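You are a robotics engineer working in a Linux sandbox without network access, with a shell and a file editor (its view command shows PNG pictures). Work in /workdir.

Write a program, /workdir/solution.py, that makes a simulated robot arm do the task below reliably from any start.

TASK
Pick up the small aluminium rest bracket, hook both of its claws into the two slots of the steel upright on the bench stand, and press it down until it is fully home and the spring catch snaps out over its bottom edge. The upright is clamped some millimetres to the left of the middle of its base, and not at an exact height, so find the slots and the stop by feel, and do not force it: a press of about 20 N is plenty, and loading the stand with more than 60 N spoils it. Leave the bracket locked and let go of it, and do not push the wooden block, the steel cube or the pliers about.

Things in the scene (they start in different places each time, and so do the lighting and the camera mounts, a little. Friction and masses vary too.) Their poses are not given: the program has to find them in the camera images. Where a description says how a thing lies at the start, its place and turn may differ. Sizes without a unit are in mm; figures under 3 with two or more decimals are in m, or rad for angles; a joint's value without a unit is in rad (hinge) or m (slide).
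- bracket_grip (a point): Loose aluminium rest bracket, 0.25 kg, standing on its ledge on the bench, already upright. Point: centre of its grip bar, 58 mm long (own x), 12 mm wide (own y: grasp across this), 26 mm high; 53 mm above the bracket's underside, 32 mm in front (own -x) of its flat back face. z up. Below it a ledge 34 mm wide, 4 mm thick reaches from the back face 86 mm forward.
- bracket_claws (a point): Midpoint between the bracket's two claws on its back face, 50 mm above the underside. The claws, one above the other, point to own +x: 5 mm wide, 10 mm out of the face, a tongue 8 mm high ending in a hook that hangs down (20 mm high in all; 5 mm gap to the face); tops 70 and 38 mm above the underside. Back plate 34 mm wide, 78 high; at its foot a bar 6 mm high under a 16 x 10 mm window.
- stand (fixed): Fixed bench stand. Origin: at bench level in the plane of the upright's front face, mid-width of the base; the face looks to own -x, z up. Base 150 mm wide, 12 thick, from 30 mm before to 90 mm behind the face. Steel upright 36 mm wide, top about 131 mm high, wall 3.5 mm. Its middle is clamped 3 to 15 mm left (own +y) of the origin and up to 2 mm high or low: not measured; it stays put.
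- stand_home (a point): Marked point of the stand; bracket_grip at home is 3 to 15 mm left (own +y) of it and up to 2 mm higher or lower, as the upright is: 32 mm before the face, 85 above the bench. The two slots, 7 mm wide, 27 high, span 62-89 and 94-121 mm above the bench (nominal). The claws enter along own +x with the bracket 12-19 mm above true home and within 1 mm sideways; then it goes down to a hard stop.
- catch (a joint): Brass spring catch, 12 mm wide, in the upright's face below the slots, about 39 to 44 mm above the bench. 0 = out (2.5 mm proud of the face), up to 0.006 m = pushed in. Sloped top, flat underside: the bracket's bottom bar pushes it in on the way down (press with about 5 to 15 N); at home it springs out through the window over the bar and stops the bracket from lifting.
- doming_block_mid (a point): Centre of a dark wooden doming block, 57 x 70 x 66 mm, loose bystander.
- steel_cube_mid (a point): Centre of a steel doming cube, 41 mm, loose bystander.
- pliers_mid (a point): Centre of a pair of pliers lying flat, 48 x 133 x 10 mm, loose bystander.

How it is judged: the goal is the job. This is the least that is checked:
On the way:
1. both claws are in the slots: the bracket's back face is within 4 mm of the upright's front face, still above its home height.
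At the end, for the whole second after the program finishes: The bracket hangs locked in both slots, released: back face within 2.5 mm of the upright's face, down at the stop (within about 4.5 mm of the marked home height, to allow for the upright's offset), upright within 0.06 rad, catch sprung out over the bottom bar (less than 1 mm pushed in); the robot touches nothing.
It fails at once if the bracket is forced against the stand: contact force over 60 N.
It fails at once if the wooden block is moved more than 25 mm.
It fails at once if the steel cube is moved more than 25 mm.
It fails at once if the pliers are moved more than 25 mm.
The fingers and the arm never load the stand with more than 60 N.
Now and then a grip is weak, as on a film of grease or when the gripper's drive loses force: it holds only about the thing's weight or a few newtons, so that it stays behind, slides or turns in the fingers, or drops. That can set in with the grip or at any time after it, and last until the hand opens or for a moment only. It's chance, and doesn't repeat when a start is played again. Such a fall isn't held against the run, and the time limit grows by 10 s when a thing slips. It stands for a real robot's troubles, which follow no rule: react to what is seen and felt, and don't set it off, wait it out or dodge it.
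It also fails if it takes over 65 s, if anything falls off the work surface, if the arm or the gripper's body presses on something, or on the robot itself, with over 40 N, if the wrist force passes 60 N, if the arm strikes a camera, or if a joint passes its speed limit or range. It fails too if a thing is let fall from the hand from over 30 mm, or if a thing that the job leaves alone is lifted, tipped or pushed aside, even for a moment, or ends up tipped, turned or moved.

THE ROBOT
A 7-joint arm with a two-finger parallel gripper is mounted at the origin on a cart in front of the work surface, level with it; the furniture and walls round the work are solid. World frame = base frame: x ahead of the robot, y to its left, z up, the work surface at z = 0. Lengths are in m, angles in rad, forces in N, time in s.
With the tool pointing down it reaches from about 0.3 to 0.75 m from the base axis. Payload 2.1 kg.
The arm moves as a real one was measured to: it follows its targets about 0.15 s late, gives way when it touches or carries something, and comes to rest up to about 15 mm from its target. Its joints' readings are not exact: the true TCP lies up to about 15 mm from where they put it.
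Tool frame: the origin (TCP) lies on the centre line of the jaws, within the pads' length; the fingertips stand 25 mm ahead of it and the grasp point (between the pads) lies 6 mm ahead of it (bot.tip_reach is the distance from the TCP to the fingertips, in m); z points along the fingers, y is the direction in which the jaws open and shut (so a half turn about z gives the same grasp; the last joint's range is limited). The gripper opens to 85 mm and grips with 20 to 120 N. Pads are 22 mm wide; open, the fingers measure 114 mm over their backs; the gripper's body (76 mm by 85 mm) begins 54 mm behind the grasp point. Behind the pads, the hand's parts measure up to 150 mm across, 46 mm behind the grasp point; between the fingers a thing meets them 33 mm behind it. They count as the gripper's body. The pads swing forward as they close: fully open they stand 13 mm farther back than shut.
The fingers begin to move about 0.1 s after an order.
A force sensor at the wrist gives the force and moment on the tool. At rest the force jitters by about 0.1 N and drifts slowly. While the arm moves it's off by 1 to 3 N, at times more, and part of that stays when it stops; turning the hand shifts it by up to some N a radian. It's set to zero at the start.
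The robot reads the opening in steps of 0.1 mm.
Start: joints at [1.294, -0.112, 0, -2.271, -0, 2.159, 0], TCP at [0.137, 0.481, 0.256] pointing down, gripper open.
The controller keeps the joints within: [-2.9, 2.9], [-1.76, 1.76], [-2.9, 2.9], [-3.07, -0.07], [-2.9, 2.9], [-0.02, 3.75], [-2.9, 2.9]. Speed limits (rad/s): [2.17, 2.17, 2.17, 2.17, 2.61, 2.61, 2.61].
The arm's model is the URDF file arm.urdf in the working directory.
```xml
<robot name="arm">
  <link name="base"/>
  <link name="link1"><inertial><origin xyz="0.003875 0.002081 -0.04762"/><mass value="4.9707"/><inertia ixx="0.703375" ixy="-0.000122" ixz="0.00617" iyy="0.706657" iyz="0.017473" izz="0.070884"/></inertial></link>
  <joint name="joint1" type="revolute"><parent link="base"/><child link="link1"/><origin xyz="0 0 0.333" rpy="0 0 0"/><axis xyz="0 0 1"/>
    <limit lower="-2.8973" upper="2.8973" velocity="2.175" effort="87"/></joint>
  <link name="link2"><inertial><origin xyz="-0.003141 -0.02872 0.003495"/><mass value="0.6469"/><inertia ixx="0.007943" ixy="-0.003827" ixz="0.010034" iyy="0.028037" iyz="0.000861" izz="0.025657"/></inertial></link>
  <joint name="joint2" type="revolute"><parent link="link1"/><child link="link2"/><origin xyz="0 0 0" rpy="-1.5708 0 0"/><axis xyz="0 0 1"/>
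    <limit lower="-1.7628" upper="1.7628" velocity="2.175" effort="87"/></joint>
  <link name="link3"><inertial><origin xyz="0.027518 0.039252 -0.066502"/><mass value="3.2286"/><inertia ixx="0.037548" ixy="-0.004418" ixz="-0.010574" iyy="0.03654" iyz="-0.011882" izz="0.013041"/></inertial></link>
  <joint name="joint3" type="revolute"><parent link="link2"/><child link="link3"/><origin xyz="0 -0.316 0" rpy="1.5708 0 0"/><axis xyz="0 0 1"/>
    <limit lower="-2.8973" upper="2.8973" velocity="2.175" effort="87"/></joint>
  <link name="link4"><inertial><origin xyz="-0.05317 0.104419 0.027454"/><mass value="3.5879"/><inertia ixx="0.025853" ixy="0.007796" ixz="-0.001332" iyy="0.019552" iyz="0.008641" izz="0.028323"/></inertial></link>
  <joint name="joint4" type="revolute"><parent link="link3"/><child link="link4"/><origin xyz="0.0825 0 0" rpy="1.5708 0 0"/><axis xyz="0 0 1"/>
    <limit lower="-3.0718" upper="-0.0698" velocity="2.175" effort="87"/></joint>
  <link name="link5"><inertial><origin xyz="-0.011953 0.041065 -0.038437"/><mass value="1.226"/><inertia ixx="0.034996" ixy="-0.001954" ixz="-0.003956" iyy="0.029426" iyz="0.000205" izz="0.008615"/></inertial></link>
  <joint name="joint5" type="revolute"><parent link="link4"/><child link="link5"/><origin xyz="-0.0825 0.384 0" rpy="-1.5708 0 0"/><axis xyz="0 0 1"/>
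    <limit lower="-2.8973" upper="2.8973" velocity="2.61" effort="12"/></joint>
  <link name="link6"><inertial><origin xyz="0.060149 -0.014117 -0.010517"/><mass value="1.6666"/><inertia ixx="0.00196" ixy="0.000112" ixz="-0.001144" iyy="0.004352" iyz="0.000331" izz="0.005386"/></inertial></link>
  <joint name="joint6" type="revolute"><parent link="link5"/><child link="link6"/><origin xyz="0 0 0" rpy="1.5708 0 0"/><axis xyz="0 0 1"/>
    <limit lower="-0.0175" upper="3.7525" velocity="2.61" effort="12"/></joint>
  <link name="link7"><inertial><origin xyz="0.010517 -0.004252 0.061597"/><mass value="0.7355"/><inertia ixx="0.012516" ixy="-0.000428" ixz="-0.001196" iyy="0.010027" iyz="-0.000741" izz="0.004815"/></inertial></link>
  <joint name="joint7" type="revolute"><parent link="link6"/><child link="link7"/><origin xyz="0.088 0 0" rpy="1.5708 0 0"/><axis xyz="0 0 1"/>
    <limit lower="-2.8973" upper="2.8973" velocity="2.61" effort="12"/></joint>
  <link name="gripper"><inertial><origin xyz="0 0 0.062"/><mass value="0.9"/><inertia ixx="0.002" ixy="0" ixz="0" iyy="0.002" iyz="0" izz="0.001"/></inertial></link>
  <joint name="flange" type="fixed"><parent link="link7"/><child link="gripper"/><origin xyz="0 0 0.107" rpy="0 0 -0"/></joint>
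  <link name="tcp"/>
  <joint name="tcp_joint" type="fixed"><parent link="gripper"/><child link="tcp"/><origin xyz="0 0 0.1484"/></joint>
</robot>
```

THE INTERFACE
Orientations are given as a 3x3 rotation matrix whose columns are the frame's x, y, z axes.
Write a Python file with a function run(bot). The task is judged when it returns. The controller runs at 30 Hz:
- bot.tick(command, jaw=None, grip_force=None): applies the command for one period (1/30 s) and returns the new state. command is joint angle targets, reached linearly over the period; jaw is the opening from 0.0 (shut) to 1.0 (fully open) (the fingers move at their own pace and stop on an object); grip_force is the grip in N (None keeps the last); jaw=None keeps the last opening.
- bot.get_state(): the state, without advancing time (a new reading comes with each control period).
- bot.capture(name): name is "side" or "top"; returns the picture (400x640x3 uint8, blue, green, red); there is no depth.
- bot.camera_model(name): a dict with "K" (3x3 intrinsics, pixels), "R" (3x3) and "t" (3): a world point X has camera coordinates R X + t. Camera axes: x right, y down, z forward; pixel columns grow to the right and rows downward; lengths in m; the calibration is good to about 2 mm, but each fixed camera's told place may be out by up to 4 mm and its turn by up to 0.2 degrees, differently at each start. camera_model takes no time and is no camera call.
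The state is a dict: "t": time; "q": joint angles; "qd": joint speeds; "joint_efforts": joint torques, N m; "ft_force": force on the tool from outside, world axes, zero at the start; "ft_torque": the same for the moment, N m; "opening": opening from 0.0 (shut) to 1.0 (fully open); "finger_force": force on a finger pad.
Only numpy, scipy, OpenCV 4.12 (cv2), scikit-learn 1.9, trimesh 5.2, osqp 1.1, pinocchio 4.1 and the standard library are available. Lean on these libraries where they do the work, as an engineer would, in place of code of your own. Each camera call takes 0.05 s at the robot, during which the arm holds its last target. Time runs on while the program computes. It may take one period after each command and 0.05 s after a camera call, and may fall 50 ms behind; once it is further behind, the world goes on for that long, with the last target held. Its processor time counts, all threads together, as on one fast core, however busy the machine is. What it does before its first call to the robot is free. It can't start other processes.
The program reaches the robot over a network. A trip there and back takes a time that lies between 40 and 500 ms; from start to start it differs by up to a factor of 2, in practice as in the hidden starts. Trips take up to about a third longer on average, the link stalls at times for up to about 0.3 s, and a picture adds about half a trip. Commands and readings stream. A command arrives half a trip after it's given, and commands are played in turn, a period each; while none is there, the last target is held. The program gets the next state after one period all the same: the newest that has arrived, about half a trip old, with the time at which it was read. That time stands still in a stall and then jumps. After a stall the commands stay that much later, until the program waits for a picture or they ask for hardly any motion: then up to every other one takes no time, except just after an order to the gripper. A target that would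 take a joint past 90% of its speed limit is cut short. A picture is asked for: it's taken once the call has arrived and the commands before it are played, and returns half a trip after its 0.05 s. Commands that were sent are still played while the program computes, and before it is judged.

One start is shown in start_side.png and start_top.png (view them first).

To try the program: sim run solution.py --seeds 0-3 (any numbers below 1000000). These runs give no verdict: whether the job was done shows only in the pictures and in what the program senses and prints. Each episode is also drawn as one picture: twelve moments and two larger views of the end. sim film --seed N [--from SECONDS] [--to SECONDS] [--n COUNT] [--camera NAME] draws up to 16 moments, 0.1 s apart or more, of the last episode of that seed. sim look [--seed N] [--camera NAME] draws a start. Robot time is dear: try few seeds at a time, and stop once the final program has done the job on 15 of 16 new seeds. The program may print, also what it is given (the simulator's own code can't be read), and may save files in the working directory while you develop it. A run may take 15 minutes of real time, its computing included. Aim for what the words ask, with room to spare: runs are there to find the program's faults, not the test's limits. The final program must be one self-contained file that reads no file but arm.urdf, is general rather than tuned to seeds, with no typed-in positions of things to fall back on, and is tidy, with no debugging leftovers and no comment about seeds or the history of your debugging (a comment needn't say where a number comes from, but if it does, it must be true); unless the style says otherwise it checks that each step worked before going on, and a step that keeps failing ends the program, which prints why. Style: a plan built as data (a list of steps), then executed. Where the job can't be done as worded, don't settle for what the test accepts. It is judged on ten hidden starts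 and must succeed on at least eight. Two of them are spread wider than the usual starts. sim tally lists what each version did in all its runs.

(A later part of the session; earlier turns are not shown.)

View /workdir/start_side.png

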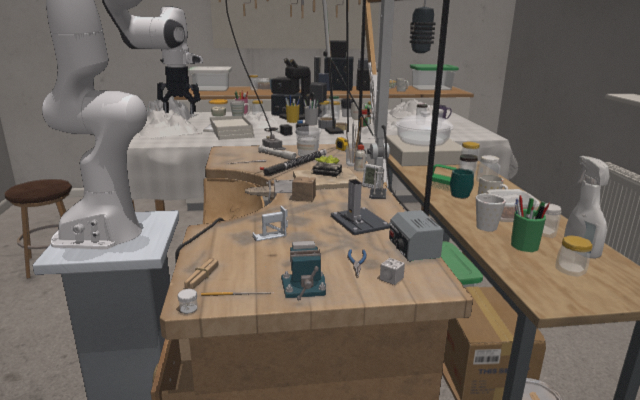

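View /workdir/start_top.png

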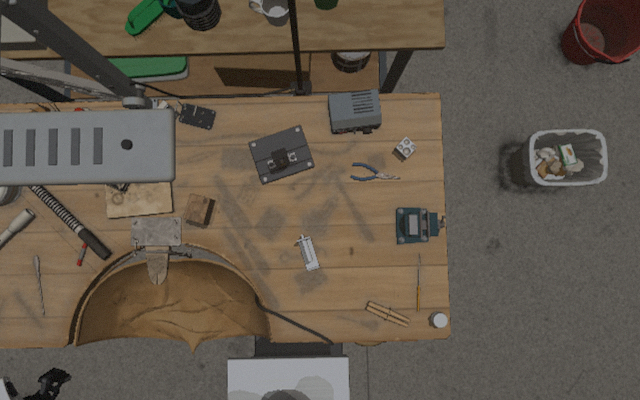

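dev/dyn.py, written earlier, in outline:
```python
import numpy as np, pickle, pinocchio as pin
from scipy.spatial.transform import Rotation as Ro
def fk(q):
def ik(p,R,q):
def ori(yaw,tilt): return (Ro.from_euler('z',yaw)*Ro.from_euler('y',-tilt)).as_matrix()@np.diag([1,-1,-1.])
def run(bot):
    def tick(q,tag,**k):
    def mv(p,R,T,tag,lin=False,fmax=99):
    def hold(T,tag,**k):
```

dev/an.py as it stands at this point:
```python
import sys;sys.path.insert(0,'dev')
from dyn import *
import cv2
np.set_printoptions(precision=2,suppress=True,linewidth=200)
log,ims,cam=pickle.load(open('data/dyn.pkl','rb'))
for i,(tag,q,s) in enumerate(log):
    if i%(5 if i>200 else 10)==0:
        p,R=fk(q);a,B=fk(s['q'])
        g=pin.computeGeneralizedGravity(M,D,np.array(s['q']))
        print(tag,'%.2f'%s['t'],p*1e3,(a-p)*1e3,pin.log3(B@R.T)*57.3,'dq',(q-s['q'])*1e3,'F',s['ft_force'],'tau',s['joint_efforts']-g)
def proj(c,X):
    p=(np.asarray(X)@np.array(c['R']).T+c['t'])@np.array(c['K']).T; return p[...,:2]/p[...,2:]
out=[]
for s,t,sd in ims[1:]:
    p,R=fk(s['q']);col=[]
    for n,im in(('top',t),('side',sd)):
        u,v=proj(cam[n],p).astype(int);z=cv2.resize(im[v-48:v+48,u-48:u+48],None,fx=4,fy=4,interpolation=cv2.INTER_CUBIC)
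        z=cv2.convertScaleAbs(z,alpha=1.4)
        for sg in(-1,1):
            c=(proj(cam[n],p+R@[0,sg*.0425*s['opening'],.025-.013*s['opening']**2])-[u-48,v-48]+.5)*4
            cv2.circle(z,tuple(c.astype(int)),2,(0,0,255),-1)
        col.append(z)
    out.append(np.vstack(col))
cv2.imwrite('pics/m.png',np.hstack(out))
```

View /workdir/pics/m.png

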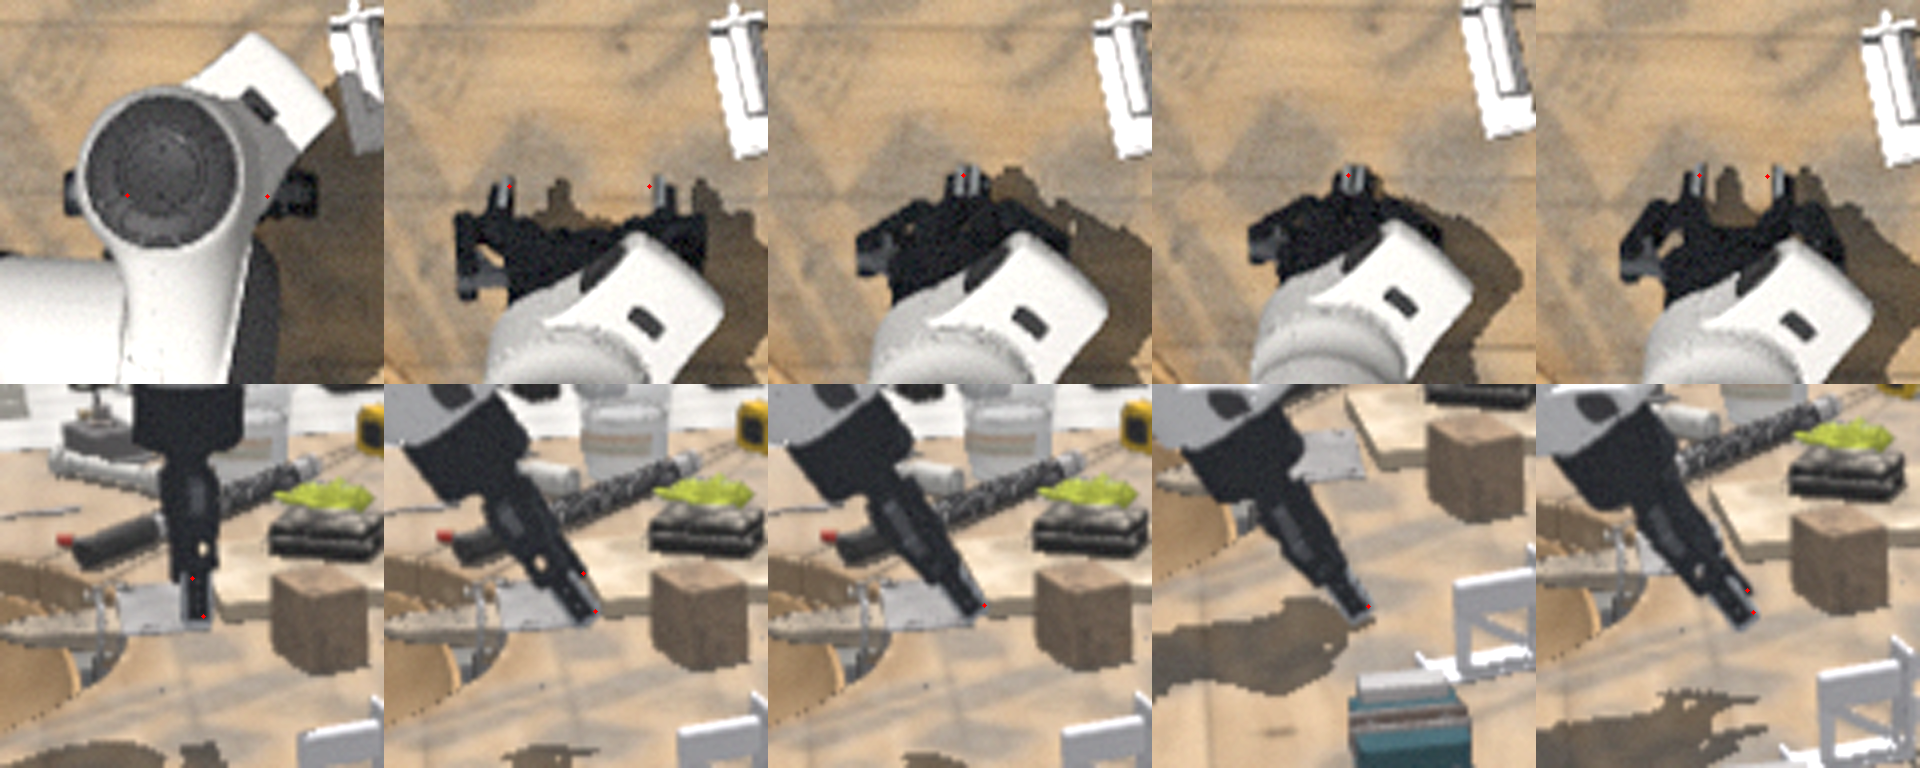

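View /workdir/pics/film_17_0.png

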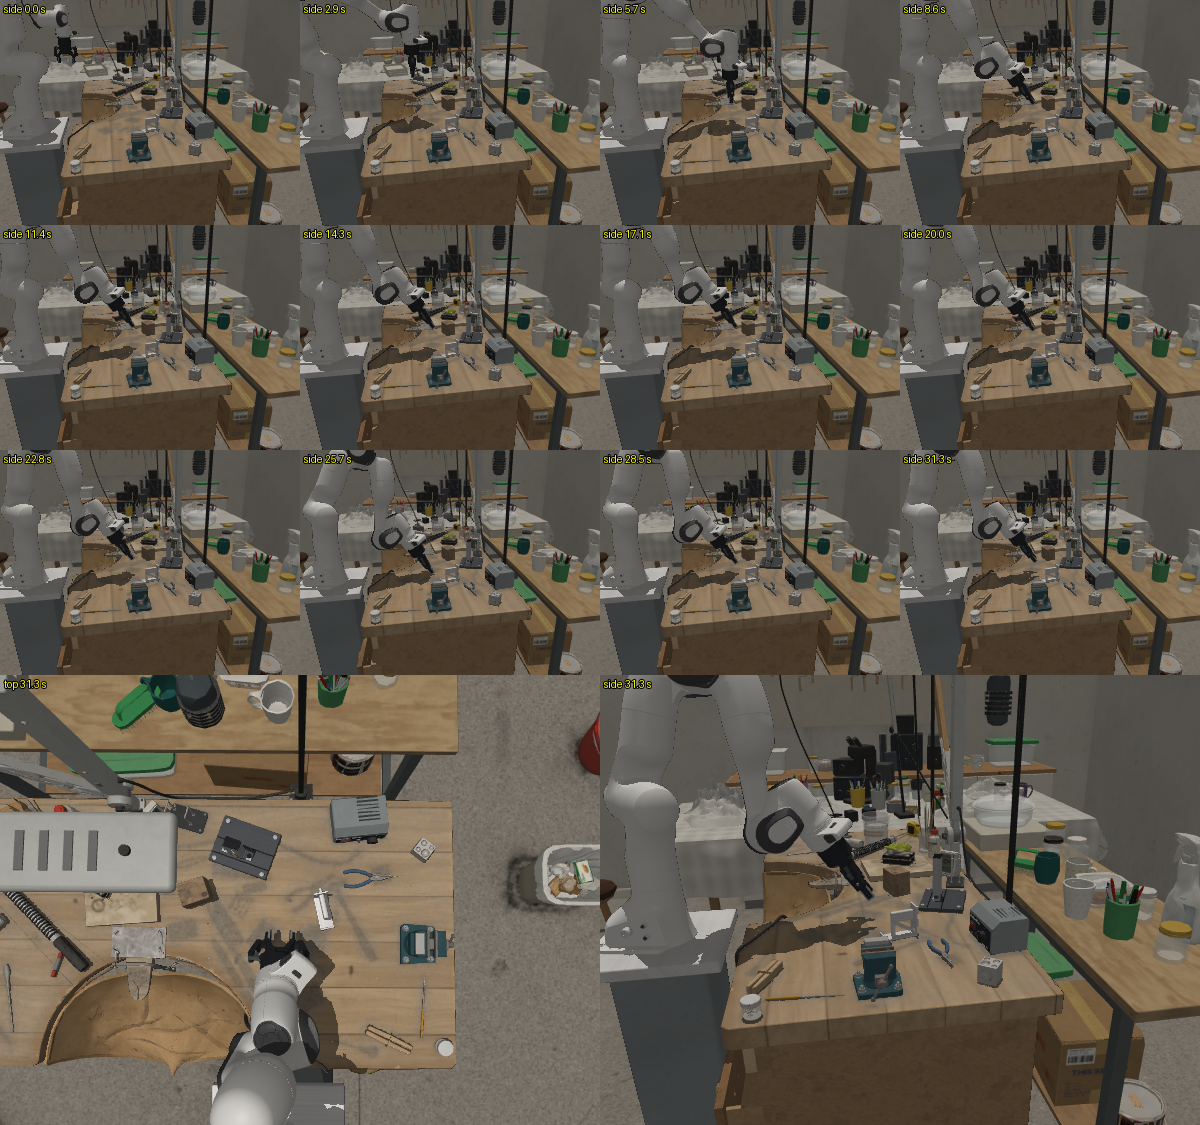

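```bash
cd /workdir; cat > dev/id.py <<'E'
import sys;sys.path.insert(0,'dev')
from dyn import *
np.set_printoptions(precision=3,suppress=True,linewidth=200)
log,ims,cam=pickle.load(open('data/dyn.pkl','rb'))
qc=np.array([l[1] for l in log]);q=np.array([l[2]['q'] for l in log]);qd=np.array([l[2]['qd'] for l in log]);tau=np.array([l[2]['joint_efforts'] for l in log]);t=np.array([l[2]['t'] for l in log])
F_=np.array([np.r_[l[2]['ft_force'],l[2]['ft_torque']] for l in log])
print(np.unique(np.round(np.diff(t),3),return_counts=True))
print(q[[100,140,200,300,500,700]])
g=np.array([pin.computeGeneralizedGravity(M,D,x).copy() for x in q])
Js=np.array([pin.computeFrameJacobian(M,D,x,F,pin.LOCAL_WORLD_ALIGNED).copy() for x in q])
from scipy.optimize import least_squares
idx=np.arange(8,len(q))
def res(p):
    d=p[0];qq=np.array([np.interp(idx-d,np.arange(len(q)),qc[:,j]) for j in range(7)]).T
    J=Js[idx].copy()
    z=np.array([fk(x)[1][:,2] for x in q[idx]]) if 'Z' not in globals() else Z
    globals()['Z']=z
    J[:,:3]+=np.cross(J[:,3:].transpose(0,2,1),(z*p[1])[:,None]).transpose(0,2,1)
    e=qq-q[idx];Kx=np.repeat(p[2:4],3);Dx=np.repeat(p[4:6],3)
    w=Kx*np.einsum('nij,nj->ni',J,e)-Dx*np.einsum('nij,nj->ni',J,qd[idx])
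    return (np.einsum('nij,ni->nj',J,w)+p[6:13]*e-p[13:20]*qd[idx]+p[20:27]-(tau-g)[idx]).ravel()
p0=np.r_[2,-.148,750,15,37,2,40,30,50,25,35,25,10,4,6,5,5,3,2,1,np.zeros(7)]
r=least_squares(res,p0,loss='soft_l1',f_scale=.05,x_scale='jac');print(r.x[:6],r.x[6:13],r.x[13:20],r.x[20:]);print(np.median(np.abs(r.fun.reshape(-1,7)),0),r.fun.reshape(-1,7).std(0))
free=np.abs(F_[:,2])<3
for j in range(7):
    for lo,hi in((-1,-.1),(-.1,-.03),(-.03,-.008),(.008,.03),(.03,.1),(.1,1)):
        m=free&(qd[:,j]>lo)&(qd[:,j]<hi); print('%6.2f(%3d)'%(np.median((tau-g)[m,j]) if m.any() else 0,m.sum()),end=' ')
    print()
print(F_[[60,140,200,300,500,700,715,720]], q[205:215].std(0),qd[205:215].std(0))
E
python3 dev/id.py
```

```text
(array([0.   , 0.017, 0.033, 0.1  , 0.117, 0.258, 0.483]), array([  4,   1, 841,   1,   1,   3,   1]))
[[ 0.672 -0.225 -0.54  -2.498 -0.16   2.292  0.264]
 [ 0.635  0.084 -0.628 -2.393  0.06   2.45  -0.032]
 [ 0.744  0.038 -0.789 -2.813 -0.174  3.42   0.14 ]
 [ 0.804  0.041 -0.798 -2.813 -0.113  3.423  0.138]
 [ 0.697  0.079 -0.769 -2.777 -0.299  3.431  0.262]
 [ 0.561  0.421 -0.632 -2.742 -0.378  3.713  0.427]]
[  3.305  -0.176 608.065  10.891  22.648   1.374] [40.102 35.378 47.435 27.303 33.387 20.294 10.441] [5.611 7.286 6.172 5.198 3.278 1.682 1.193] [-0.018 -0.223 -0.162  0.131 -0.018  0.197 -0.004]
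[0.072 0.071 0.048 0.081 0.035 0.068 0.02 ] [0.34  0.962 0.176 0.807 0.081 0.966 0.036]
 -1.09( 96)  -1.06(111)  -1.02( 73)   0.90( 32)   0.91(130)   0.97( 15) 
 -2.44( 63)  -2.39( 18)  -2.35( 27)   0.34( 54)   0.56( 92)   0.54( 68) 
 -1.00( 96)  -1.09( 69)  -1.10( 59)   0.54( 76)   0.55( 40)   0.70( 20) 
 -0.11( 64)  -0.18( 30)   0.04( 71)   1.29( 74)   1.45( 64)   1.49( 38) 
 -0.88( 97)  -0.88( 89)  -0.87( 23)   0.95( 21)   0.96(100)   0.97( 36) 
 -0.60( 15)  -0.60(  4)  -0.58(  3)   1.12( 78)   1.12( 40)   0.94( 76) 
 -0.38( 39)  -0.37( 74)  -0.37( 29)   0.37( 62)   0.37(100)   0.39(101) 
[[ 1.51  -2.16   0.42  -0.127 -0.001 -0.021]
 [ 0.919 -1.062 -0.07  -0.001  0.044 -0.018]
 [ 0.598 -0.934  0.842  0.019  1.059 -0.032]
 [ 1.063 -1.305  0.688 -0.003  1.08  -0.03 ]
 [ 0.886 -0.996  0.502  0.021  1.08  -0.039]
 [ 1.269 -0.867  1.031  0.061  1.067 -0.028]
 [ 0.393 -1.202  0.645  0.082  1.048 -0.026]
 [ 0.949 -0.885  0.633  0.08   1.044 -0.011]] [0. 0. 0. 0. 0. 0. 0.] [0.002 0.001 0.001 0.002 0.002 0.003 0.001]
```

```bash
cd /workdir; cat >> dev/id.py <<'E'
print('-----')
qc[:,5]=np.minimum(qc[:,5],3.75)
gap=np.where(np.abs(np.diff(t)-1/30)>.01)[0]
ok=np.ones(len(t),bool)
for k in gap: ok[max(k-1,0):k+8]=False
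ok[:8]=False
idx=np.where(ok)[0]; del Z
r=least_squares(res,p0,loss='soft_l1',f_scale=.05,x_scale='jac');print(r.x[:6],r.x[6:13],r.x[13:20],r.x[20:]);print(np.median(np.abs(r.fun.reshape(-1,7)),0),r.fun.reshape(-1,7).std(0))
for a,b in((0,140),(140,260),(260,650),(650,760),(760,900)):
    idx=np.where(ok)[0]; idx=idx[(idx>a)&(idx<b)]; del Z
    def r2(x):
        p=p0.copy();p[:2]=x[:2];p[20:]=x[2:];return res(p)
    r=least_squares(r2,np.r_[3,-.148,np.zeros(7)],loss='soft_l1',f_scale=.05);print(r.x,r.fun.reshape(-1,7).std(0))
E
python3 dev/id.py | sed -n '/-----/,$p'
```

```text
-----
[  3.338  -0.15  726.66   16.226  29.638   1.96 ] [38.009 30.151 50.704 28.288 33.93  24.548  9.641] [5.497 6.546 6.316 6.316 3.232 2.062 1.161] [-0.004 -0.034 -0.126 -0.167 -0.02  -0.026 -0.004]
[0.044 0.04  0.048 0.04  0.027 0.018 0.011] [0.17  0.102 0.184 0.08  0.06  0.063 0.021]
[ 3.25  -0.148 -0.004 -0.123 -0.136 -0.131 -0.005 -0.045  0.059] [0.123 0.064 0.093 0.138 0.053 0.027 0.028]
[ 3.482 -0.148 -0.05  -0.027 -0.151 -0.143 -0.005 -0.016 -0.   ] [0.455 0.075 0.47  0.138 0.057 0.09  0.024]
[ 4.049 -0.141 -0.015  0.023 -0.135 -0.255 -0.017 -0.056 -0.013] [0.095 0.052 0.042 0.038 0.047 0.014 0.012]
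[ 3.982 -0.156  0.088 -0.03  -0.057 -0.151 -0.013  0.045 -0.013] [0.092 0.075 0.086 0.066 0.024 0.06  0.015]
[ 3.148 -0.156  0.002  0.043 -0.041 -0.208 -0.016  0.016 -0.007] [0.069 0.087 0.056 0.068 0.019 0.055 0.01 ]
```

```bash
cd /workdir; cat > dev/arm.py <<'E'
from collections import deque
import numpy as np
import pinocchio as pin

DT = 1 / 30
KQ = np.diag([40., 30, 50, 25, 35, 25, 10]); DQ = np.diag([4., 6, 5, 5, 3, 2, 1])
KX = np.diag([750.] * 3 + [15.] * 3); DX = np.diag([37.] * 3 + [2.] * 3)
FRICTION = np.array([.97, 1.45, .82, .72, .92, .85, .37])
BIAS = np.array([-.06, -.92, -.27, .73, .04, .27, 0])
def pose(p=(0,0,0), yaw=0., pitch=0., roll=0.):
    return pin.SE3(pin.rpy.rpyToMatrix(roll, pitch, yaw), np.array(p, float))
DOWN = pose(roll=np.pi)

class Arm:
    COMP=.85; GI=1.5; LAM=6; W=4e-4
    def __init__(self, bot):
        self.bot = bot
        self.model = pin.buildModelFromUrdf('arm.urdf'); self.data = self.model.createData()
        self.tcp = self.model.getFrameId('tcp'); self.flange = self.model.getFrameId('gripper')
        self.state = bot.get_state()
        self.ref = np.array(self.state['q'])
        self.past = deque([self.ref] * 4, maxlen=4)
        self.slide = np.zeros(7); self.trim = np.zeros(7); self.log=[]; self.tag=''
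    def fk(self, q):
        pin.framesForwardKinematics(self.model, self.data, np.asarray(q))
        return self.data.oMf[self.tcp].copy()
    def jac(self, q, frame):
        return pin.computeFrameJacobian(self.model, self.data, q, frame, pin.LOCAL_WORLD_ALIGNED).copy()
    def ik(self, goal, q):
        q = q.copy()
        for _ in range(60):
            T = self.fk(q)
            e = np.r_[goal.translation - T.translation, pin.log3(goal.rotation @ T.rotation.T), -.02 * q[2]]
            J = np.vstack([self.jac(q, self.tcp), .02 * np.eye(7)[2]])
            d = np.linalg.solve(J.T @ J + 1e-6 * np.eye(7), J.T @ e)
            q += d * min(1, .3 / (np.abs(d).max() + 1e-12))
            if np.abs(d).max() < 1e-5: break
        return q
    def step(self, ref, **jaws):
        q = np.asarray(self.state['q'])
        v = (ref - self.ref) / DT
        J = self.jac(ref, self.flange)
        K = KQ + J.T @ KX @ J; Dm = DQ + J.T @ DX @ J
        e = self.past[0] - q
        self.slide = np.clip(self.slide + (v + self.LAM * e) * DT / self.W, -1, 1)
        calm = 1 / (1 + (np.abs(v).max() / .1) ** 2)
        self.trim = np.clip(self.trim + self.GI * DT * calm * (K @ e), -FRICTION, FRICTION)
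        tau = Dm @ v + BIAS + self.COMP * FRICTION * self.slide + self.trim
        cmd = ref + np.linalg.solve(K, tau)
        self.ref = ref; self.past.append(ref)
        self.state = self.bot.tick(cmd, **jaws)
        self.log.append((self.tag, self.past[0], cmd, self.state))
    def hold(self, T, **jaws):
        for _ in range(round(T / DT)): self.step(self.ref, **jaws)
    def swing(self, goal, T):
        q0 = self.ref; q1 = self.ik(goal, q0); n = round(T / DT)
        for i in range(1, n + 1):
            u = i / n; self.step(q0 + (q1 - q0) * u ** 3 * (10 - 15 * u + 6 * u * u))
    def move(self, goal, T, lin=False):
        a = self.fk(self.ref); w = pin.log3(goal.rotation @ a.rotation.T); n = round(T / DT)
        for i in range(1, n + 1):
            u = i / n
            if not lin: u = u ** 3 * (10 - 15 * u + 6 * u * u)
            self.step(self.ik(pin.SE3(pin.exp3(u * w) @ a.rotation, a.translation + u * (goal.translation - a.translation)), self.ref))
E
cat > dev/fake.py <<'E'
import sys;sys.path.insert(0,'dev')
from arm import *
np.set_printoptions(precision=2,suppress=True,linewidth=200)
class Fake:
    def __init__(s,fs=1,db=0,delay=3):
        s.M=pin.buildModelFromUrdf('arm.urdf');s.D=s.M.createData();s.F=s.M.getFrameId('gripper')
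        s.q=np.array([1.294,-.112,0,-2.271,0,2.159,0]);s.v=np.zeros(7);s.t=0;s.last=s.q.copy();s.Q=deque([s.q.copy()]*delay);s.f=FRICTION*fs;s.b=BIAS+db;s.fr=np.zeros(7)
    def get_state(s): return dict(t=s.t,q=s.q+np.random.randn(7)*1.5e-5,qd=s.v.copy())
    def tick(s,c,**k):
        s.Q.append(c);c=s.Q.popleft();n=8;h=DT/n
        Mm=pin.crba(s.M,s.D,s.q);Mm=np.triu(Mm)+np.triu(Mm,1).T+.15*np.eye(7)
        J=pin.computeFrameJacobian(s.M,s.D,s.q,s.F,pin.LOCAL_WORLD_ALIGNED);K=KQ+J.T@KX@J;Dm=DQ+J.T@DX@J;A=np.linalg.inv(Mm+h*Dm)*h
        for i in range(n):
            tg=s.last+(c-s.last)*(i+1)/n
            v=s.v+A@(K@(tg-s.q)-Dm@s.v-s.b+s.fr)
            for it in range(6):
                for j in range(7):
                    nf=min(max(s.fr[j]-v[j]/A[j,j],-s.f[j]),s.f[j]);v+=A[:,j]*(nf-s.fr[j]);s.fr[j]=nf
            s.v=v;s.q=s.q+h*v
        s.last=c;s.t+=DT;return s.get_state()
def test(b):
    a=Arm(b);P=lambda p,y=0,t=0:pose(p,y,-t)*DOWN
    a.tag='big';a.swing(P([.5,-.1,.18],0,.5),2.5);a.tag='h0';a.hold(.4)
    a.tag='mv';a.move(P([.45,-.1,.12],.5),1.3);a.move(P([.45,-.1,.06],.5),1);a.tag='h1';a.hold(.5);a.tag='h2';a.hold(.5)
    a.tag='mv2';a.move(P([.45,-.1,.08],.5),.6);a.move(P([.6,.05,.1],.2),2);a.tag='h3';a.hold(.5)
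    a.tag='slow'
    for d in([.015,0,0],[.015,.012,0],[.015,-.006,.0],[.015,-.006,.003],[.015,.01,.003]):a.move(P(np.array([.6,.05,.1])+d,.2),1.5,True)
    a.tag='h4';a.hold(2);return a
def rep(a):
    o={}
    for tag,r,c,s in a.log:
        A=a.fk(r);B=a.fk(s['q']);o.setdefault(tag,[]).append([np.linalg.norm(A.translation-B.translation)*1e3,np.linalg.norm(pin.log3(A.rotation@B.rotation.T))*57.3])
    print(' '.join('%s %.1f/%.1f(%.2f)'%(k,np.max(v,0)[0],v[-1][0],np.max(v,0)[1]) for k,v in o.items()))
if __name__=='__main__':
  for comp,gi,lam in((.85,1.5,6),(.7,1.5,6),(.85,1.5,2),(.95,1,3)):
    Arm.COMP,Arm.GI,Arm.LAM=comp,gi,lam;print(comp,gi,lam)
    for fs,db,dl in((1,0,3),(.75,0,3),(1.3,0,3),(1,.25*FRICTION,2),(1,0,8)): rep(test(Fake(fs,db,dl)))
E
python3 dev/fake.py
```

```text
0.85 1.5 6
big 6.2/2.1(0.48) h0 2.0/2.0(0.27) mv 5.2/3.8(0.78) h1 3.6/1.7(0.30) h2 1.6/1.1(0.13) mv2 3.9/1.1(0.48) h3 1.0/0.6(0.10) slow 1.4/0.7(0.23) h4 0.7/0.0(0.04)
big 7.3/3.0(0.54) h0 3.4/2.7(0.27) mv 4.7/4.5(1.11) h1 4.3/2.6(0.15) h2 2.2/0.2(0.17) mv2 5.4/1.7(0.44) h3 1.7/0.9(0.24) slow 1.4/0.4(0.20) h4 1.1/1.1(0.15)
big 5.0/1.6(0.94) h0 1.7/1.5(0.36) mv 6.1/3.7(1.39) h1 3.4/2.1(0.31) h2 2.1/1.9(0.31) mv2 5.3/1.3(0.56) h3 1.5/1.5(0.17) slow 2.0/0.9(0.60) h4 1.2/0.6(0.13)
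big 23.7/1.6(2.04) h0 2.9/2.3(0.62) mv 4.9/3.1(1.84) h1 2.7/1.6(0.31) h2 1.6/1.0(0.12) mv2 7.1/0.9(0.58) h3 1.3/0.8(0.07) slow 1.3/0.7(0.23) h4 0.6/0.1(0.05)
big 97.3/1.5(10.41) h0 6.0/5.2(0.87) mv 20.8/3.2(10.61) h1 7.6/4.0(0.88) h2 3.6/1.1(0.60) mv2 33.6/2.4(2.68) h3 3.7/2.6(0.61) slow 4.5/1.1(0.57) h4 2.4/0.3(0.18)
0.7 1.5 6
big 5.6/1.6(0.71) h0 1.8/1.7(0.32) mv 5.8/3.8(1.09) h1 3.6/2.3(0.43) h2 2.1/0.8(0.31) mv2 5.4/0.3(0.47) h3 0.5/0.5(0.11) slow 1.6/0.9(0.41) h4 1.2/0.1(0.08)
big 6.7/2.4(0.44) h0 2.4/2.2(0.15) mv 5.0/4.0(0.81) h1 3.8/2.3(0.22) h2 2.2/0.8(0.08) mv2 4.3/1.6(0.38) h3 1.4/1.2(0.12) slow 1.3/0.1(0.18) h4 0.6/0.0(0.07)
big 4.6/1.9(1.18) h0 1.9/1.6(0.48) mv 6.3/4.1(1.70) h1 3.9/1.0(0.47) h2 1.0/1.0(0.32) mv2 5.9/1.4(0.93) h3 1.5/1.5(0.32) slow 2.5/0.6(0.73) h4 0.8/0.8(0.24)
big 23.2/2.1(2.00) h0 2.9/2.2(0.68) mv 4.6/3.1(1.56) h1 2.8/1.9(0.43) h2 1.7/0.8(0.28) mv2 6.3/0.6(0.58) h3 0.9/0.9(0.11) slow 1.5/0.8(0.43) h4 1.0/0.1(0.10)
big 97.7/2.4(10.46) h0 5.6/5.3(0.87) mv 21.1/3.2(10.74) h1 7.0/4.4(0.99) h2 3.7/2.1(0.66) mv2 34.3/2.7(2.71) h3 3.4/3.0(0.53) slow 5.0/0.9(0.59) h4 2.4/0.1(0.25)
0.85 1.5 2
big 6.2/2.1(0.47) h0 2.2/2.2(0.33) mv 5.3/3.7(0.80) h1 3.6/1.9(0.29) h2 1.8/1.3(0.12) mv2 4.1/1.2(0.50) h3 1.1/0.7(0.10) slow 1.5/0.7(0.22) h4 0.7/0.2(0.07)
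big 7.4/3.1(0.55) h0 3.9/3.7(0.29) mv 4.5/4.4(1.14) h1 4.3/3.8(0.32) h2 3.4/0.3(0.20) mv2 5.5/2.2(0.47) h3 2.0/1.9(0.31) slow 1.9/0.7(0.27) h4 1.4/1.0(0.24)
big 5.0/1.6(0.95) h0 1.7/1.6(0.36) mv 6.1/3.8(1.40) h1 3.5/2.5(0.32) h2 2.5/1.8(0.32) mv2 6.2/1.2(0.55) h3 1.5/1.5(0.18) slow 2.0/0.7(0.60) h4 1.0/0.4(0.13)
big 23.7/2.1(2.04) h0 3.0/2.6(0.64) mv 4.7/3.3(1.83) h1 2.9/1.9(0.31) h2 1.8/1.5(0.10) mv2 7.1/1.1(0.50) h3 1.1/0.7(0.03) slow 1.4/0.7(0.24) h4 0.7/0.3(0.05)
big 97.2/1.5(10.41) h0 6.1/5.9(0.88) mv 20.8/3.2(10.60) h1 7.5/4.4(0.86) h2 3.9/1.1(0.59) mv2 33.7/2.3(2.69) h3 3.7/3.1(0.56) slow 4.5/1.1(0.56) h4 2.4/0.2(0.20)
0.95 1 3
big 6.6/2.6(0.44) h0 2.3/1.9(0.13) mv 4.8/4.1(0.81) h1 4.0/2.0(0.17) h2 2.0/1.0(0.08) mv2 4.5/1.7(0.38) h3 1.5/1.0(0.15) slow 1.3/0.1(0.13) h4 0.6/0.0(0.07)
big 7.8/3.6(0.62) h0 3.6/2.9(0.35) mv 5.2/5.2(1.30) h1 5.1/2.9(0.34) h2 2.3/0.1(0.33) mv2 5.8/2.0(0.57) h3 2.4/2.3(0.44) slow 2.1/0.9(0.38) h4 2.1/1.9(0.38)
big 5.3/1.7(0.79) h0 1.5/1.5(0.31) mv 5.8/3.8(1.13) h1 3.5/2.4(0.34) h2 2.4/1.8(0.33) mv2 5.1/0.8(0.60) h3 0.8/0.8(0.17) slow 1.8/0.6(0.51) h4 0.8/0.3(0.20)
big 24.1/2.5(2.08) h0 2.9/2.6(0.50) mv 5.6/3.6(2.14) h1 3.1/2.1(0.15) h2 2.1/1.3(0.04) mv2 7.6/1.4(0.62) h3 1.3/1.3(0.13) slow 1.4/0.1(0.13) h4 0.5/0.2(0.06)
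big 97.4/1.1(10.41) h0 5.8/5.3(0.61) mv 21.0/3.1(10.44) h1 6.7/4.8(0.40) h2 4.2/0.5(0.32) mv2 33.3/1.8(2.75) h3 3.4/2.7(0.39) slow 4.1/0.4(0.32) h4 2.2/0.1(0.09)
```

```bash
cd /workdir; cat > dev/vis.py <<'E'
import sys;sys.path.insert(0,'dev')
import cv2, numpy as np, pinocchio as pin, pickle, itertools, time
from scipy.optimize import least_squares
from arm import pose, DOWN
np.set_printoptions(precision=2,suppress=True,linewidth=200)
MM=1e-3
class Camera:
    def __init__(s,m):
        s.K,s.R,s.t=(np.array(m[k],float) for k in 'KRt')
    @property
    def centre(s): return -s.R.T@s.t
    def project(s,X):
        p=(np.asarray(X)@s.R.T+s.t)@s.K.T; return p[...,:2]/p[...,2:]
    def lift(s,uv,z):
        d=s.R.T@np.linalg.solve(s.K,[uv[0],uv[1],1.]);return s.centre+d*(z-s.centre[2])/d[2]
def box(x,y,z): return np.array(list(itertools.product(x,y,z)),float)*MM
def place(T,P): return P@T.rotation.T+T.translation
BR=np.array([box((-86,0),(-17,17),(0,4)),box((-86,-83),(-17,17),(4,12)),box((-3,0),(-17,17),(0,78)),box((-61,-3),(-6,6),(40,66)),
 box((-61,-53),(-5,5),(4,40)),np.array([[x,y,z+d] for x,z in((-53,38),(-5,9)) for y in(-3,3) for d in(-4,4)])*MM,
 box((0,10),(-2.5,2.5),(62,70)),box((5,10),(-2.5,2.5),(50,62)),box((0,10),(-2.5,2.5),(30,38)),box((5,10),(-2.5,2.5),(18,30))])
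def rectify(cam,im,z,x=(.25,.85),y=(-.4,.35),res=.0025):
    X,Y=np.meshgrid(np.arange(*x,res),np.arange(*y,res))
    uv=cam.project(np.dstack([X,Y,np.full_like(X,z)])).astype(np.float32)
    return cv2.remap(im,uv,None,cv2.INTER_LINEAR),X,Y
def woodness(im): return (im[...,2]-im[...,0])/(im[...,2]+im[...,0]+10)
def find_rect(m,X,Y,size,yaws,rim=.012):
    r=int((np.hypot(*size)/2+rim)/.0025)+1;g=np.mgrid[-r:r+1,-r:r+1]*.0025;best=(-9,)
    for a in yaws:
        d=np.maximum(np.abs(g[1]*np.cos(a)+g[0]*np.sin(a))-size[0]/2,np.abs(g[0]*np.cos(a)-g[1]*np.sin(a))-size[1]/2)
        i=d<0;o=(d>0)&(d<rim)
        s=cv2.filter2D(m,-1,(i/i.sum()-o/o.sum()).astype(np.float32));k=np.unravel_index(s.argmax(),s.shape)
        best=max(best,(s[k],X[k],Y[k],a))
    return best
def load(k):
    d=pickle.load(open(f'data/cap_{k}.pkl','rb'))
    return {n:Camera(d['cam'][n]) for n in d['cam']},{n:d['im'][n][0].astype(np.float32) for n in d['cam']}
if __name__=='__main__':
  out=[]
  for k in range(16):
    cam,im=load(k);t0=time.process_time()
    r,X,Y=rectify(cam['top'],im['top'],.012);wood=np.median(r.reshape(-1,3),0);w=woodness(r);w0=np.median(w)
    neutral=np.clip((.7*w0-w)/(.4*w0),0,1)
    dark=neutral*(r[...,2]<.7*wood[2])
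    s=find_rect(dark.astype(np.float32),X,Y,(.12,.15),np.radians(np.arange(-90,90,6)))
    b=find_rect((neutral*np.clip(r[...,0]/wood[0]-.7,0,1)).astype(np.float32),X,Y,(.088,.034),np.radians(np.arange(-90,90,10)))
    print(k,wood,w0.round(2),np.array(s),np.array(b),time.process_time()-t0)
    S=pose([s[1],s[2],0],s[3])
    P=[]
    g=im['top'].mean(2)
    for sx,sy in itertools.product((-1,1),(-1,1)):
        c=cam['top'].project(S.act(np.array([sx*.049,sy*.064,.015])))
        th=cv2.morphologyEx(im['top'][...,0],cv2.MORPH_TOPHAT,np.ones((7,7)))
        for rad in(5,3.5,3.5):
            v,u=np.mgrid[:400,:640];wt=np.clip(th-25,0,None)*(np.hypot(u-c[0],v-c[1])<rad);c=np.array([(wt*u).sum(),(wt*v).sum()])/wt.sum()
        P.append(cam['top'].lift(c,.015))
    P=np.array(P);c=P.mean(0);dx=P[2]+P[3]-P[0]-P[1];dy=P[1]+P[3]-P[0]-P[2]
    yaw=(np.arctan2(dx[1],dx[0])+np.arctan2(-dy[0],dy[1]))/2
    S=pose([c[0],c[1],0],yaw)*pose([-.03,0,0])
    print('   ',np.linalg.norm(dx)*250,np.linalg.norm(dy)*250,np.degrees([np.arctan2(dx[1],dx[0]),np.arctan2(-dy[0],dy[1])]))
    col=[]
    for z in(.015,.042,.131):
        gx,gy=np.meshgrid(np.arange(-30,50,.5)*MM,np.arange(60,-50,-.5)*MM,indexing='ij');gx=gx[::-1]
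        uv=cam['top'].project(place(S,np.dstack([gx,gy,gx*0+z]))).astype(np.float32)
        a=np.clip(cv2.remap(im['top'],uv,None,cv2.INTER_CUBIC)*2,0,255).astype(np.uint8);a[99,::4]=(0,0,255);a[::4,120]=(0,0,255);a[::4,90]=(0,0,255);col.append(a)
    out.append(np.vstack(col))
  cv2.imwrite('pics/m.png',np.vstack([np.hstack(out[:8]),np.hstack(out[8:])]))
E
python3 dev/vis.py
```

View /workdir/pics/m.png

```text
0 [ 89.57 112.62 132.27] 0.18 [ 0.91  0.73  0.09 -0.31] [ 0.72  0.57 -0.1   0.17] 0.283330662
    49.06573549924747 61.81398161287458 [-19.69 -19.46]
1 [ 81.19 108.39 130.21] 0.22 [0.91 0.68 0.15 0.31] [ 0.66  0.57 -0.11 -0.7 ] 0.21742799000000002
    48.92414627414383 61.961114514315966 [17.82 17.98]
2 [ 91.   112.   131.33] 0.17 [0.88 0.69 0.04 0.  ] [ 0.84  0.53 -0.11 -0.17] 0.2396703109999998
    48.81700501757234 61.915602541401356 [3.28 3.51]
3 [ 89.98 114.69 136.07] 0.19 [ 0.91  0.69  0.06 -0.31] [ 0.82  0.43 -0.13  0.  ] 0.225245594
    49.187244564547946 62.157620834323936 [-16.77 -16.36]
4 [102.21 128.77 147.47] 0.18 [ 0.9   0.61  0.01 -0.31] [ 0.81  0.46 -0.05  0.17] 0.21786311299999994
    48.84902339921387 61.608315465047546 [-17.07 -17.08]
5 [ 94.19 122.02 144.16] 0.21 [ 0.86  0.74 -0.   -0.1 ] [ 0.72  0.54 -0.1   0.35] 0.22122689000000006
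    48.73532504760585 61.82062313174352 [-8.69 -8.71]
6 [ 88.52 108.38 125.05] 0.17 [0.84 0.65 0.03 0.21] [ 0.7   0.5  -0.09  0.87] 0.2265831949999999
    49.00019115478127 62.159300016380804 [14.91 14.72]
7 [ 82.3  103.15 119.98] 0.18 [ 0.91  0.67  0.05 -0.21] [0.83 0.41 0.   0.35] 0.25348425500000005
    49.14758058496266 61.997585789296416 [-10.96 -10.8 ]
8 [ 94.06 125.75 151.34] 0.23 [ 0.9   0.62 -0.04  0.21] [ 0.8   0.46 -0.23  0.  ] 0.23111503499999975
    49.037613179607106 61.999982400321215 [11.49 11.51]
9 [ 90.93 115.04 137.71] 0.19 [ 0.87  0.65  0.01 -0.21] [ 0.84  0.41 -0.09  0.35] 0.21570447599999998
    48.91982498313166 62.12409442315691 [-14.09 -14.07]
10 [ 86.23 107.65 126.  ] 0.18 [ 0.86  0.56 -0.04 -0.31] [ 0.71  0.51 -0.24 -0.17] 0.20934609900000023
    48.94806908766173 62.154409917529094 [-18.87 -18.98]
11 [ 94.54 119.95 139.42] 0.19 [0.9  0.67 0.06 0.21] [ 0.68  0.52 -0.07  0.17] 0.2110728980000003
    48.987375099390675 62.00598270471747 [10.87 11.04]
12 [ 95.62 118.91 137.75] 0.17 [ 0.9   0.71  0.1  -0.21] [ 0.74  0.55 -0.2   0.17] 0.21102428200000034
    48.88649130538318 61.97419301710841 [-13.14 -12.91]
13 [ 91.8  116.01 138.76] 0.19 [0.86 0.59 0.08 0.21] [ 0.65  0.54 -0.19 -0.35] 0.21442268999999925
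    49.16663694553671 62.14265452921708 [14.72 14.57]
14 [ 89.54 111.91 128.83] 0.17 [ 0.86  0.69  0.06 -0.21] [ 0.85  0.48 -0.08  0.52] 0.22254697899999965
    49.064726687659636 62.18347368799396 [-9.79 -9.79]
15 [100.72 127.03 146.74] 0.19 [ 0.89  0.6   0.01 -0.31] [ 0.68  0.4  -0.12  0.17] 0.2172542919999998
    48.99379890556196 62.14782156471246 [-18.21 -18.24]
```

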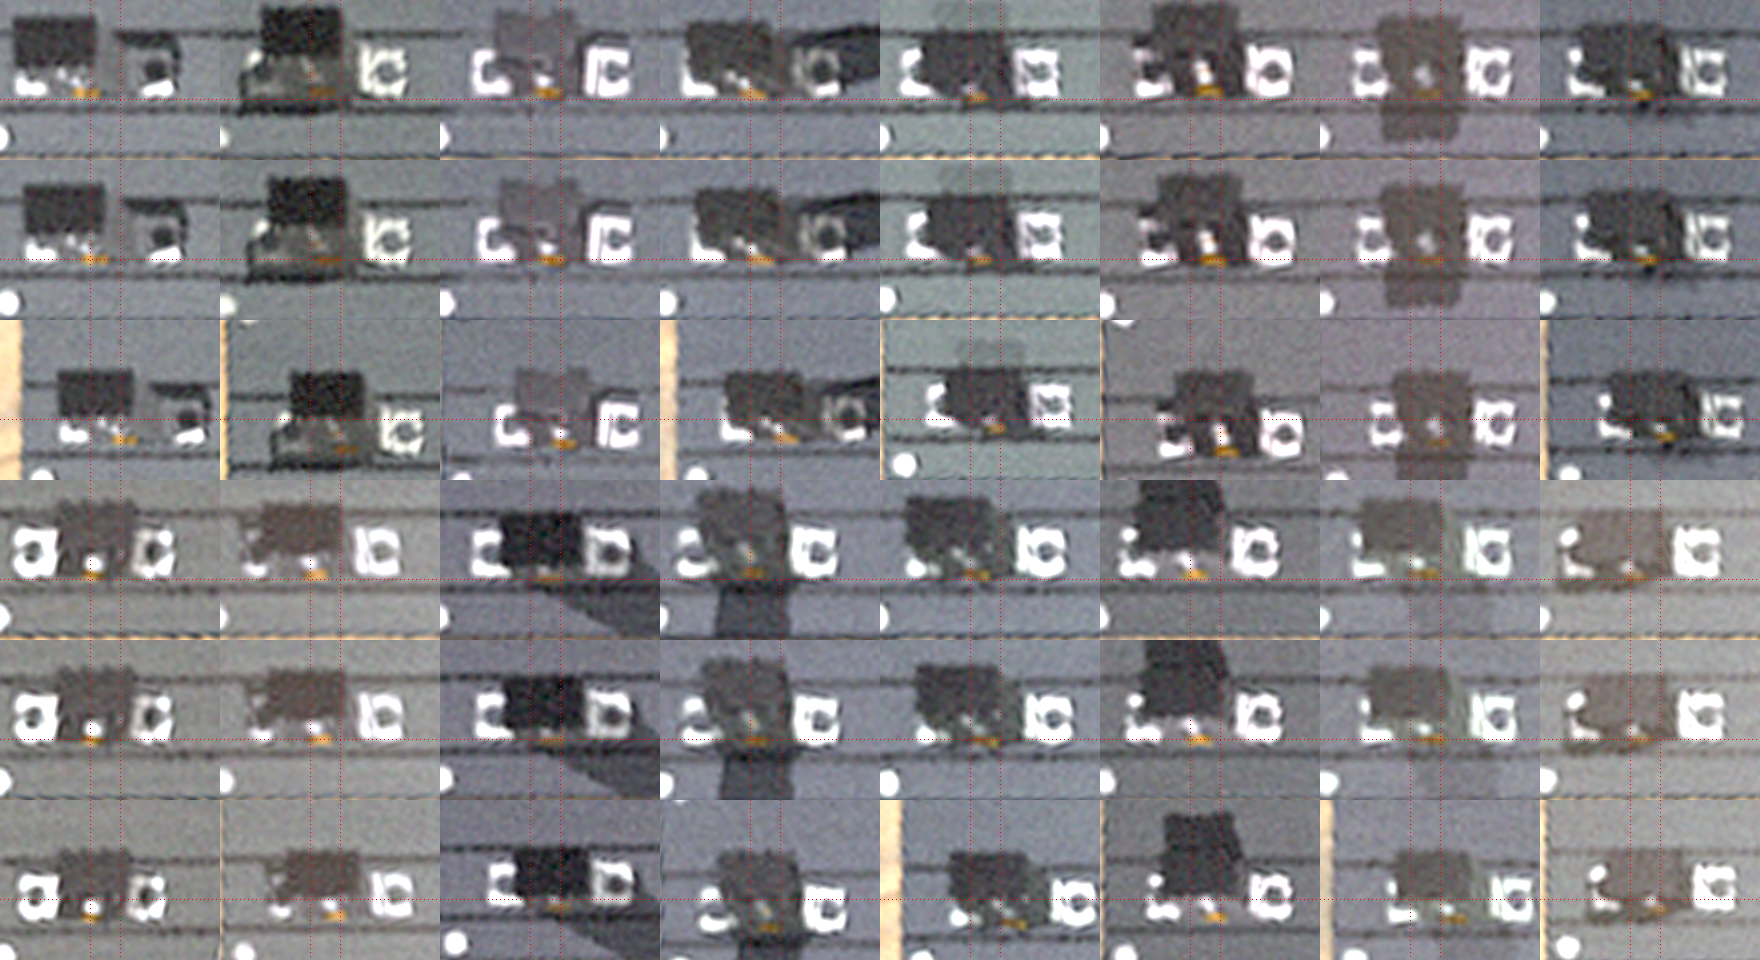

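```bash
cd /workdir; cat > dev/hand.py <<'E'
from vis import *
def prism(half_x,yz): return np.array([[x,y,z] for x in(-half_x,half_x) for y,z in yz])*MM
def hand_parts(opening):
    g=42.5*opening; hy,hz=g+7.5,-76.7+np.sqrt(57.5**2-(g-5.7)**2)
    a=np.arccos((g-5.7)/57.5)-.99; ky,kz=30.6+31.7*np.cos(a),-82.7+31.7*np.sin(a)
    finger=[prism(11,[(g,hz+7),(g+8,hz+7),(g,hz+44.5),(g+8,hz+44.5)]),
      prism(7,[(g+3,hz-4),(g+31,hz-10),(g+31,hz-2),(g+14,hz+20),(g+3,hz+20)]),
      prism(7,[(g+3,hz+20),(g+14,hz+20),(g+10,hz+43),(g+3,hz+43)]),
      prism(18,[(7,-77),(19,-81),(hy+5,hz),(hy-5,hz+3)]),
      prism(9,[(ky-6,kz-4),(ky+6,kz-6),(hy+24,hz-6),(hy+12,hz-6)]),
      prism(9,[(30,-89),(30,-76),(ky,kz+6),(ky+6,kz-6)])]
    ring=np.linspace(0,2*np.pi,12,endpoint=False)
    body=[np.array([[37.5*np.cos(t),37.5*np.sin(t),z] for t in ring for z in(-148,-110)])*MM,
      prism(19,[(-37,-110),(37,-110),(-37,-78),(37,-78),(-15,-64),(15,-64)])]
    return body+finger+[p*[1,-1,1] for p in finger]
def coverage(cam,parts,T,roi,ss=4):
    u0,v0,w,h=roi;im=np.zeros((h*ss,w*ss),np.uint8)
    for P in parts:
        uv=((cam.project(place(T,P))-[u0-.5,v0-.5])*ss-.5)*16
        cv2.fillConvexPoly(im,cv2.convexHull(uv.astype(np.int32)),255,cv2.LINE_8,4)
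    return im
if __name__=='__main__':
    from dyn import fk
    log,ims,cam=pickle.load(open('data/dyn.pkl','rb'));cam={n:Camera(c) for n,c in cam.items()}
    out=[]
    for s,t,sd in ims[1:]:
        p,R=fk(s['q']);col=[];T=pin.SE3(R,p+[-.0035,-.001,-.003])
        for n,im in(('top',t),('side',sd)):
            u,v=cam[n].project(T.act(np.array([0,0,-.06]))).astype(int);roi=(u-40,v-40,80,80)
            z=cv2.resize(im[v-40:v+40,u-40:u+40],None,fx=8,fy=8,interpolation=cv2.INTER_CUBIC)
            z=(255*(z/255.)**.6).astype(np.uint8)
            c=coverage(cam[n],hand_parts(s['opening']),T,roi,8);z[cv2.morphologyEx(c,cv2.MORPH_GRADIENT,np.ones((2,2)))>0]=(0,0,255)
            col.append(z)
        out.append(np.vstack(col))
    cv2.imwrite('pics/m.png',np.hstack(out[:3]))
E
python3 dev/hand.py
```

View /workdir/pics/m.png

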